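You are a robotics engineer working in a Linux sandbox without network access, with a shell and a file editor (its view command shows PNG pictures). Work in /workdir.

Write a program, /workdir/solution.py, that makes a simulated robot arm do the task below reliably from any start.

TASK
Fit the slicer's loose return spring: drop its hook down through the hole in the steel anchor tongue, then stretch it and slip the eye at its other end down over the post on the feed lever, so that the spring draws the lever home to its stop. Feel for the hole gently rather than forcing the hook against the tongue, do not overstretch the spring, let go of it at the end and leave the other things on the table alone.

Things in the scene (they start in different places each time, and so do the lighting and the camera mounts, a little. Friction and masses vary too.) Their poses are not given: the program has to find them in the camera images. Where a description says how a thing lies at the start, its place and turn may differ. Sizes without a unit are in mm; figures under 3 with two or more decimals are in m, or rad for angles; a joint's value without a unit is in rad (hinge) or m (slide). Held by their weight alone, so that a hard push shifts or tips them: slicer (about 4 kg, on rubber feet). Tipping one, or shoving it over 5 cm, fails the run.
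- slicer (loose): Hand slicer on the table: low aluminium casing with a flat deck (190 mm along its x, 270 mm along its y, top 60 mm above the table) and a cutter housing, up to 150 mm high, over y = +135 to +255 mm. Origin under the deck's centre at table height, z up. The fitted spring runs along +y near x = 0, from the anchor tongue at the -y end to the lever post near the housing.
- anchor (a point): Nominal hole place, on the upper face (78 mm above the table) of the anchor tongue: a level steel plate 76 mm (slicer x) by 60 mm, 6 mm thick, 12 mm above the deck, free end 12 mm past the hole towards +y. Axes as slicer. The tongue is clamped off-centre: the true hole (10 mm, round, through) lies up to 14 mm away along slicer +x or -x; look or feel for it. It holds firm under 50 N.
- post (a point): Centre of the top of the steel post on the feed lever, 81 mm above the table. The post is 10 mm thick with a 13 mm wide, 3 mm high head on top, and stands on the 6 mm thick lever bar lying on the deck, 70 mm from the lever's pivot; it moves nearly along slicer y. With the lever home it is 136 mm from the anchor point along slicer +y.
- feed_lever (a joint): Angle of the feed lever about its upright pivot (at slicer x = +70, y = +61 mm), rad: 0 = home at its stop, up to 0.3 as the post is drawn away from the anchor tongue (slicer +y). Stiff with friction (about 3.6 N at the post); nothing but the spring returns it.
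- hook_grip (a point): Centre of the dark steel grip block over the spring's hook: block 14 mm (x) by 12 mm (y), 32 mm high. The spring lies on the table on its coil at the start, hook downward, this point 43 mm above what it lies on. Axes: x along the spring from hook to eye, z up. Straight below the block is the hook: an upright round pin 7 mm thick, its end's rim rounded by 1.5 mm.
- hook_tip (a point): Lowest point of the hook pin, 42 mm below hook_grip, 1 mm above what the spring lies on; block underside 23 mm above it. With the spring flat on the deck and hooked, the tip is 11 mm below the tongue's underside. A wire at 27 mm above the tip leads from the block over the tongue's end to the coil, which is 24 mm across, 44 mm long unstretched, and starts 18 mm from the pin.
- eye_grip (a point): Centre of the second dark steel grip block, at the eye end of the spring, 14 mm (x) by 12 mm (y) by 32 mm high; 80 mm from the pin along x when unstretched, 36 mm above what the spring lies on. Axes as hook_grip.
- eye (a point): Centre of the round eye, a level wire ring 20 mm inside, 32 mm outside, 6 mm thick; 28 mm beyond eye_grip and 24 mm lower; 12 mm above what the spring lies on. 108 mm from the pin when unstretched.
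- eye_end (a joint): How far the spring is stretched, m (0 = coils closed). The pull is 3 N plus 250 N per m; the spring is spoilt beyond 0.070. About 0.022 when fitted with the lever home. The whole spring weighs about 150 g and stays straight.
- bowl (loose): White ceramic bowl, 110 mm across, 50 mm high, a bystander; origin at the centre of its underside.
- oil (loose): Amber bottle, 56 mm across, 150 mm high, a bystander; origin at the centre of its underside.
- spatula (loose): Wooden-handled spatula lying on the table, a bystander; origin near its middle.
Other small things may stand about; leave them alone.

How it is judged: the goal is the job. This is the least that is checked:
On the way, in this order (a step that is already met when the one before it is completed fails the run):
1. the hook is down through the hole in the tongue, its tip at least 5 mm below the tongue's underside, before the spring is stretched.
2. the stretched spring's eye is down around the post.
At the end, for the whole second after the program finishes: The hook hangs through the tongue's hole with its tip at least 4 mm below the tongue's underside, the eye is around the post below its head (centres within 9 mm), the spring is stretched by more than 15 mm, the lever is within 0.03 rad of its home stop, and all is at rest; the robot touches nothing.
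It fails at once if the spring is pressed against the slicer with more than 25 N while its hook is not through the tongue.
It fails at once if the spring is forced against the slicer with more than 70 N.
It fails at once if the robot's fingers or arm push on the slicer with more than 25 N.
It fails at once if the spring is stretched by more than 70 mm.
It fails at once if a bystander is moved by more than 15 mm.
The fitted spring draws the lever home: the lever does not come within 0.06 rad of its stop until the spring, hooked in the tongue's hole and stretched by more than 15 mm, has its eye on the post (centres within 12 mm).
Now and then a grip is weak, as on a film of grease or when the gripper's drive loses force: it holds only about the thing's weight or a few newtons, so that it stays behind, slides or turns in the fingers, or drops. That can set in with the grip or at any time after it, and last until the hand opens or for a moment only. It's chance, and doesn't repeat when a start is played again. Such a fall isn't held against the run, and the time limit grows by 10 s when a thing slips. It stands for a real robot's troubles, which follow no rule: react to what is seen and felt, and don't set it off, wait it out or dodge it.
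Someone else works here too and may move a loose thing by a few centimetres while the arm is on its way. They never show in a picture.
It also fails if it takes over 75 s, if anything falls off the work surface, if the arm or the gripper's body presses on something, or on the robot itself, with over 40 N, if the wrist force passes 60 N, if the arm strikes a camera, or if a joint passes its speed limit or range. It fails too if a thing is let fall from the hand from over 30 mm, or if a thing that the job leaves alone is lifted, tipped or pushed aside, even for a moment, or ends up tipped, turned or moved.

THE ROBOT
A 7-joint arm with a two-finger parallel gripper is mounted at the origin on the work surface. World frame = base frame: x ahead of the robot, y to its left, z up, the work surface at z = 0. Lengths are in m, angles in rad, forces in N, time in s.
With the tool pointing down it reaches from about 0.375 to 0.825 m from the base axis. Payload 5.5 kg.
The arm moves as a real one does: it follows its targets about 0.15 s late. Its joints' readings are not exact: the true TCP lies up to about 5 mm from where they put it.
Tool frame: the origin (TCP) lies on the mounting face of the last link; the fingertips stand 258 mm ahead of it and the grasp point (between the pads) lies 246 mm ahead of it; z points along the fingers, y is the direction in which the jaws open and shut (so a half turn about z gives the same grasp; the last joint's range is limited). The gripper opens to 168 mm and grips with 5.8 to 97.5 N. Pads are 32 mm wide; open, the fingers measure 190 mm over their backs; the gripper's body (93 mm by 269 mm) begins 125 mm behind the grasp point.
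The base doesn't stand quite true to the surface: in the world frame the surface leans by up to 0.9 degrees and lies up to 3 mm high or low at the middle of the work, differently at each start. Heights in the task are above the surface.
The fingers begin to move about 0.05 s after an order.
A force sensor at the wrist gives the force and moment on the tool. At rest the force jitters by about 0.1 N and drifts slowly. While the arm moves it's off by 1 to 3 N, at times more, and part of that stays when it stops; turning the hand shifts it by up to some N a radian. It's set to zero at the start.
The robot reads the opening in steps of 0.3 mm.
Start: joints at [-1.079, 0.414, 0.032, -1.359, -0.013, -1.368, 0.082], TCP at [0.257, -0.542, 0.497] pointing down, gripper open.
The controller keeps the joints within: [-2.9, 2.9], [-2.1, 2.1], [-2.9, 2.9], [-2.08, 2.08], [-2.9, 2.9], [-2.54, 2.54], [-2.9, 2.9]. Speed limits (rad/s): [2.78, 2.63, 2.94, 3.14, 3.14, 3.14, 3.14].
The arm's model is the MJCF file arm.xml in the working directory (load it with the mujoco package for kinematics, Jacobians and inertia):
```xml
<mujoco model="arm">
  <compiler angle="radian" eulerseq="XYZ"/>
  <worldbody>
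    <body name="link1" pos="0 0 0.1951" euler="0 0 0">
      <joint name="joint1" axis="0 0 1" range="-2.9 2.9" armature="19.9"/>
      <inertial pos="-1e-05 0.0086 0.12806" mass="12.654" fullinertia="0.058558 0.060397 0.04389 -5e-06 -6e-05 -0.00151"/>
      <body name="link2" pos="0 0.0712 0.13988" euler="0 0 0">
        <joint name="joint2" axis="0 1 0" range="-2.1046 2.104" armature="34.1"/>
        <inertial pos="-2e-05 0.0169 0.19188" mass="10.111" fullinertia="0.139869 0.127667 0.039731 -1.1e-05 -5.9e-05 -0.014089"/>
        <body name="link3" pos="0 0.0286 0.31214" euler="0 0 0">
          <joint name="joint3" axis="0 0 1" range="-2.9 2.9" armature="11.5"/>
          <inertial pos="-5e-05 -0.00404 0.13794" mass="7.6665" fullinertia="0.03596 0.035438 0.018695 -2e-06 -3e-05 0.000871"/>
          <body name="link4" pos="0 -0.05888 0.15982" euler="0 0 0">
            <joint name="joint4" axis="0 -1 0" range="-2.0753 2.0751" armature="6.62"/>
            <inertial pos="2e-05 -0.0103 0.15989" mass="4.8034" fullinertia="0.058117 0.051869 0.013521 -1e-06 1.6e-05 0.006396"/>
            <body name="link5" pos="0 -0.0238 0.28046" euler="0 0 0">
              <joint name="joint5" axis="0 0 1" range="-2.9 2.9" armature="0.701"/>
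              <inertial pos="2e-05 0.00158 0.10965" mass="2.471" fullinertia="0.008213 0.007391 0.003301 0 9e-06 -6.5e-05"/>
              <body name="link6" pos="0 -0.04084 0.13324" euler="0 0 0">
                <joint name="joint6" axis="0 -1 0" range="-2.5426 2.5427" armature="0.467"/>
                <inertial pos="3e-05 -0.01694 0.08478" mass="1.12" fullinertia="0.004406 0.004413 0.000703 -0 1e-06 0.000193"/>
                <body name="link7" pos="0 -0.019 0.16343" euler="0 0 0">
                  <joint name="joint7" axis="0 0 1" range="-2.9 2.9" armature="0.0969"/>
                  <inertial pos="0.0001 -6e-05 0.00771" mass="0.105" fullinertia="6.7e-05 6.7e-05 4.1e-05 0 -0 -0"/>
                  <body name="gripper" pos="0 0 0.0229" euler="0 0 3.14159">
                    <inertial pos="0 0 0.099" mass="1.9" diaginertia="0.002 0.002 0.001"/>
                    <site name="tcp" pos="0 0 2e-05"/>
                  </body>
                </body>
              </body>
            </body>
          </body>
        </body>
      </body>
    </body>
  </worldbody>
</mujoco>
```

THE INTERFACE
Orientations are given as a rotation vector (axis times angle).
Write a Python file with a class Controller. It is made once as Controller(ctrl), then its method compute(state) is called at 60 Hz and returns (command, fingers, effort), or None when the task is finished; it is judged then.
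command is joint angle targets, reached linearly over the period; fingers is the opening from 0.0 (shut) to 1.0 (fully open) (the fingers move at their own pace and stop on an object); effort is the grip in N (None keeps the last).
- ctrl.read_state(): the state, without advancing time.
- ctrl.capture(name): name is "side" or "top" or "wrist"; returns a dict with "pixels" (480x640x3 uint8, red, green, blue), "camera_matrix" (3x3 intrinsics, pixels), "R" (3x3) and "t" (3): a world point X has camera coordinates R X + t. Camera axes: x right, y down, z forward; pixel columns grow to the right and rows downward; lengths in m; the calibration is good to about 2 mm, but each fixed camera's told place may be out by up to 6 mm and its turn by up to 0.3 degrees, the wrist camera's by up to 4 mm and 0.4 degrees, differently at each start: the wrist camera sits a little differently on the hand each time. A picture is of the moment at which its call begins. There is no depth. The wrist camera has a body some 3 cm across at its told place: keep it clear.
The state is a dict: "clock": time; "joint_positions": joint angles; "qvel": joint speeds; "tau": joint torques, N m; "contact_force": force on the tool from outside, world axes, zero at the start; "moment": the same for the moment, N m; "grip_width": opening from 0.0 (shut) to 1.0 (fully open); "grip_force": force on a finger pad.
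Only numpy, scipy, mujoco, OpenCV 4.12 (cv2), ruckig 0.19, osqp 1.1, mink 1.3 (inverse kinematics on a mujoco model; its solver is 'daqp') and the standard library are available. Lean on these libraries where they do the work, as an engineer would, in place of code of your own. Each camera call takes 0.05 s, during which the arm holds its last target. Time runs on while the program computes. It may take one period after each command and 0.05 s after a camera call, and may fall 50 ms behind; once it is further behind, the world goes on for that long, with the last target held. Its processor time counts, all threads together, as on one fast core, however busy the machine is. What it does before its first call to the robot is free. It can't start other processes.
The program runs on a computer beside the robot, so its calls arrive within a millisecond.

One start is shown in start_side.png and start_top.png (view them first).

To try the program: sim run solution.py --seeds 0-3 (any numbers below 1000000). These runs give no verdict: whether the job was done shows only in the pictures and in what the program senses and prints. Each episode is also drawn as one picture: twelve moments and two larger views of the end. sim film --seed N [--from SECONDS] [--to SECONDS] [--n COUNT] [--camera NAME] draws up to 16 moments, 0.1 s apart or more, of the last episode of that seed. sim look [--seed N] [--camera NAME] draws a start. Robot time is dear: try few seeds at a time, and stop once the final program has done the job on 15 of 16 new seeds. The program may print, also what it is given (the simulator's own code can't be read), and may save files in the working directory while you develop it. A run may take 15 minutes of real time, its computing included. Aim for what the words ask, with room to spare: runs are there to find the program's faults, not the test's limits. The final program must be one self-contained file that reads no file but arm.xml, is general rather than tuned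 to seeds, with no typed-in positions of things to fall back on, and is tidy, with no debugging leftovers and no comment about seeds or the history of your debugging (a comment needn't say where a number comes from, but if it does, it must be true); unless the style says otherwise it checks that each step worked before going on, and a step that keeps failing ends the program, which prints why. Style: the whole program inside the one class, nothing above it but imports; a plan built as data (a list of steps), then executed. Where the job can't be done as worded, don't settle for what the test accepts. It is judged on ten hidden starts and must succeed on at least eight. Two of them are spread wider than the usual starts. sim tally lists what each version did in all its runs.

View /workdir/start_side.png

View /workdir/start_top.png

```bash
cd /workdir; ls -la; sim --help; cat arm.xml | head -5; nproc; python -V
```

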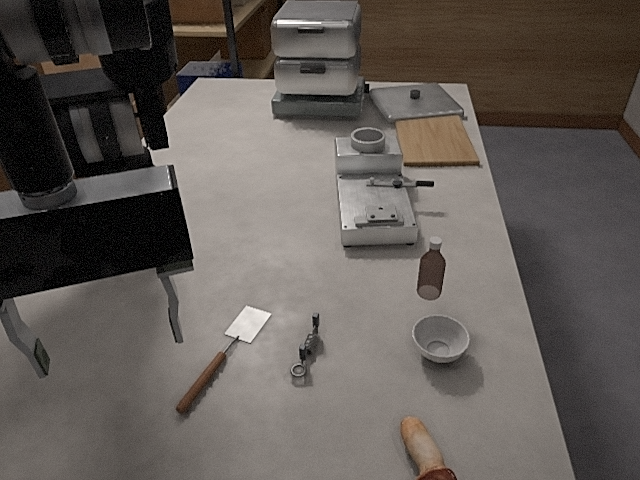

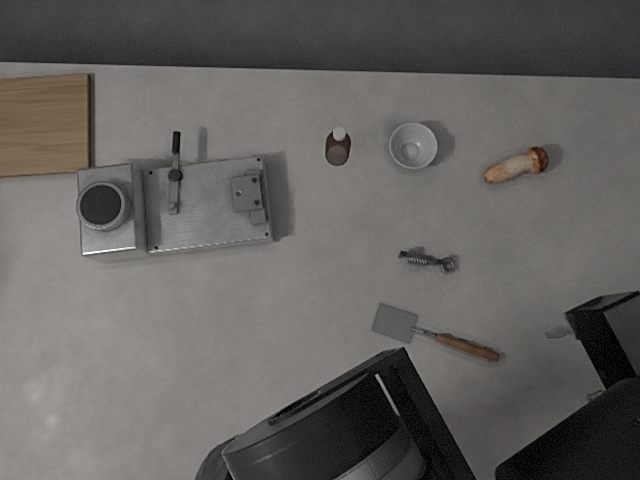

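```text
total 868
drwxr-xr-x  3 agent agent   4096 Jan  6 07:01 .
drwxr-xr-x 23 root  root    4096 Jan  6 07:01 ..
-rw-r--r--  1 agent agent   2420 Jan  1  1970 arm.xml
drwxr-xr-x  2 agent agent   4096 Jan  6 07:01 pics
-rw-r--r--  1 agent agent 476110 Jan  1  1970 start_side.png
-rw-r--r--  1 agent agent 390814 Jan  1  1970 start_top.png
usage: sim [-h] {run,look,film,tally} ...

positional arguments:
  {run,look,film,tally}

options:
  -h, --help            show this help message and exit
<mujoco model="arm">
  <compiler angle="radian" eulerseq="XYZ"/>
  <worldbody>
    <body name="link1" pos="0 0 0.1951" euler="0 0 0">
      <joint name="joint1" axis="0 0 1" range="-2.9 2.9" armature="19.9"/>
4
Python 3.13.15
```

```bash
cd /workdir; for c in run look film tally; do sim $c --help; done; ls pics; sim tally; for s in 1 2 3; do sim look --seed $s; done; sim look --seed 1 --camera wrist
```

```text
usage: sim run [-h] [--seeds SEEDS] [--film] program

positional arguments:
  program

options:
  -h, --help     show this help message and exit
  --seeds SEEDS
  --film
usage: sim look [-h] [--seed SEED] [--camera CAMERA]

options:
  -h, --help       show this help message and exit
  --seed SEED
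  --camera CAMERA
usage: sim film [-h] [--seed SEED] [--from START] [--to STOP] [--n N]
                [--camera CAMERA]

options:
  -h, --help       show this help message and exit
  --seed SEED
  --from START
  --to STOP
  --n N
  --camera CAMERA
usage: sim tally [-h] [program]

positional arguments:
  program

options:
  -h, --help  show this help message and exit
no runs yet
picture: /workdir/pics/look_1.png
picture: /workdir/pics/look_2.png
picture: /workdir/pics/look_3.png
picture: /workdir/pics/look_4.png
```

View /workdir/pics/look_1.png

View /workdir/pics/look_2.png

View /workdir/pics/look_3.png

View /workdir/pics/look_4.png

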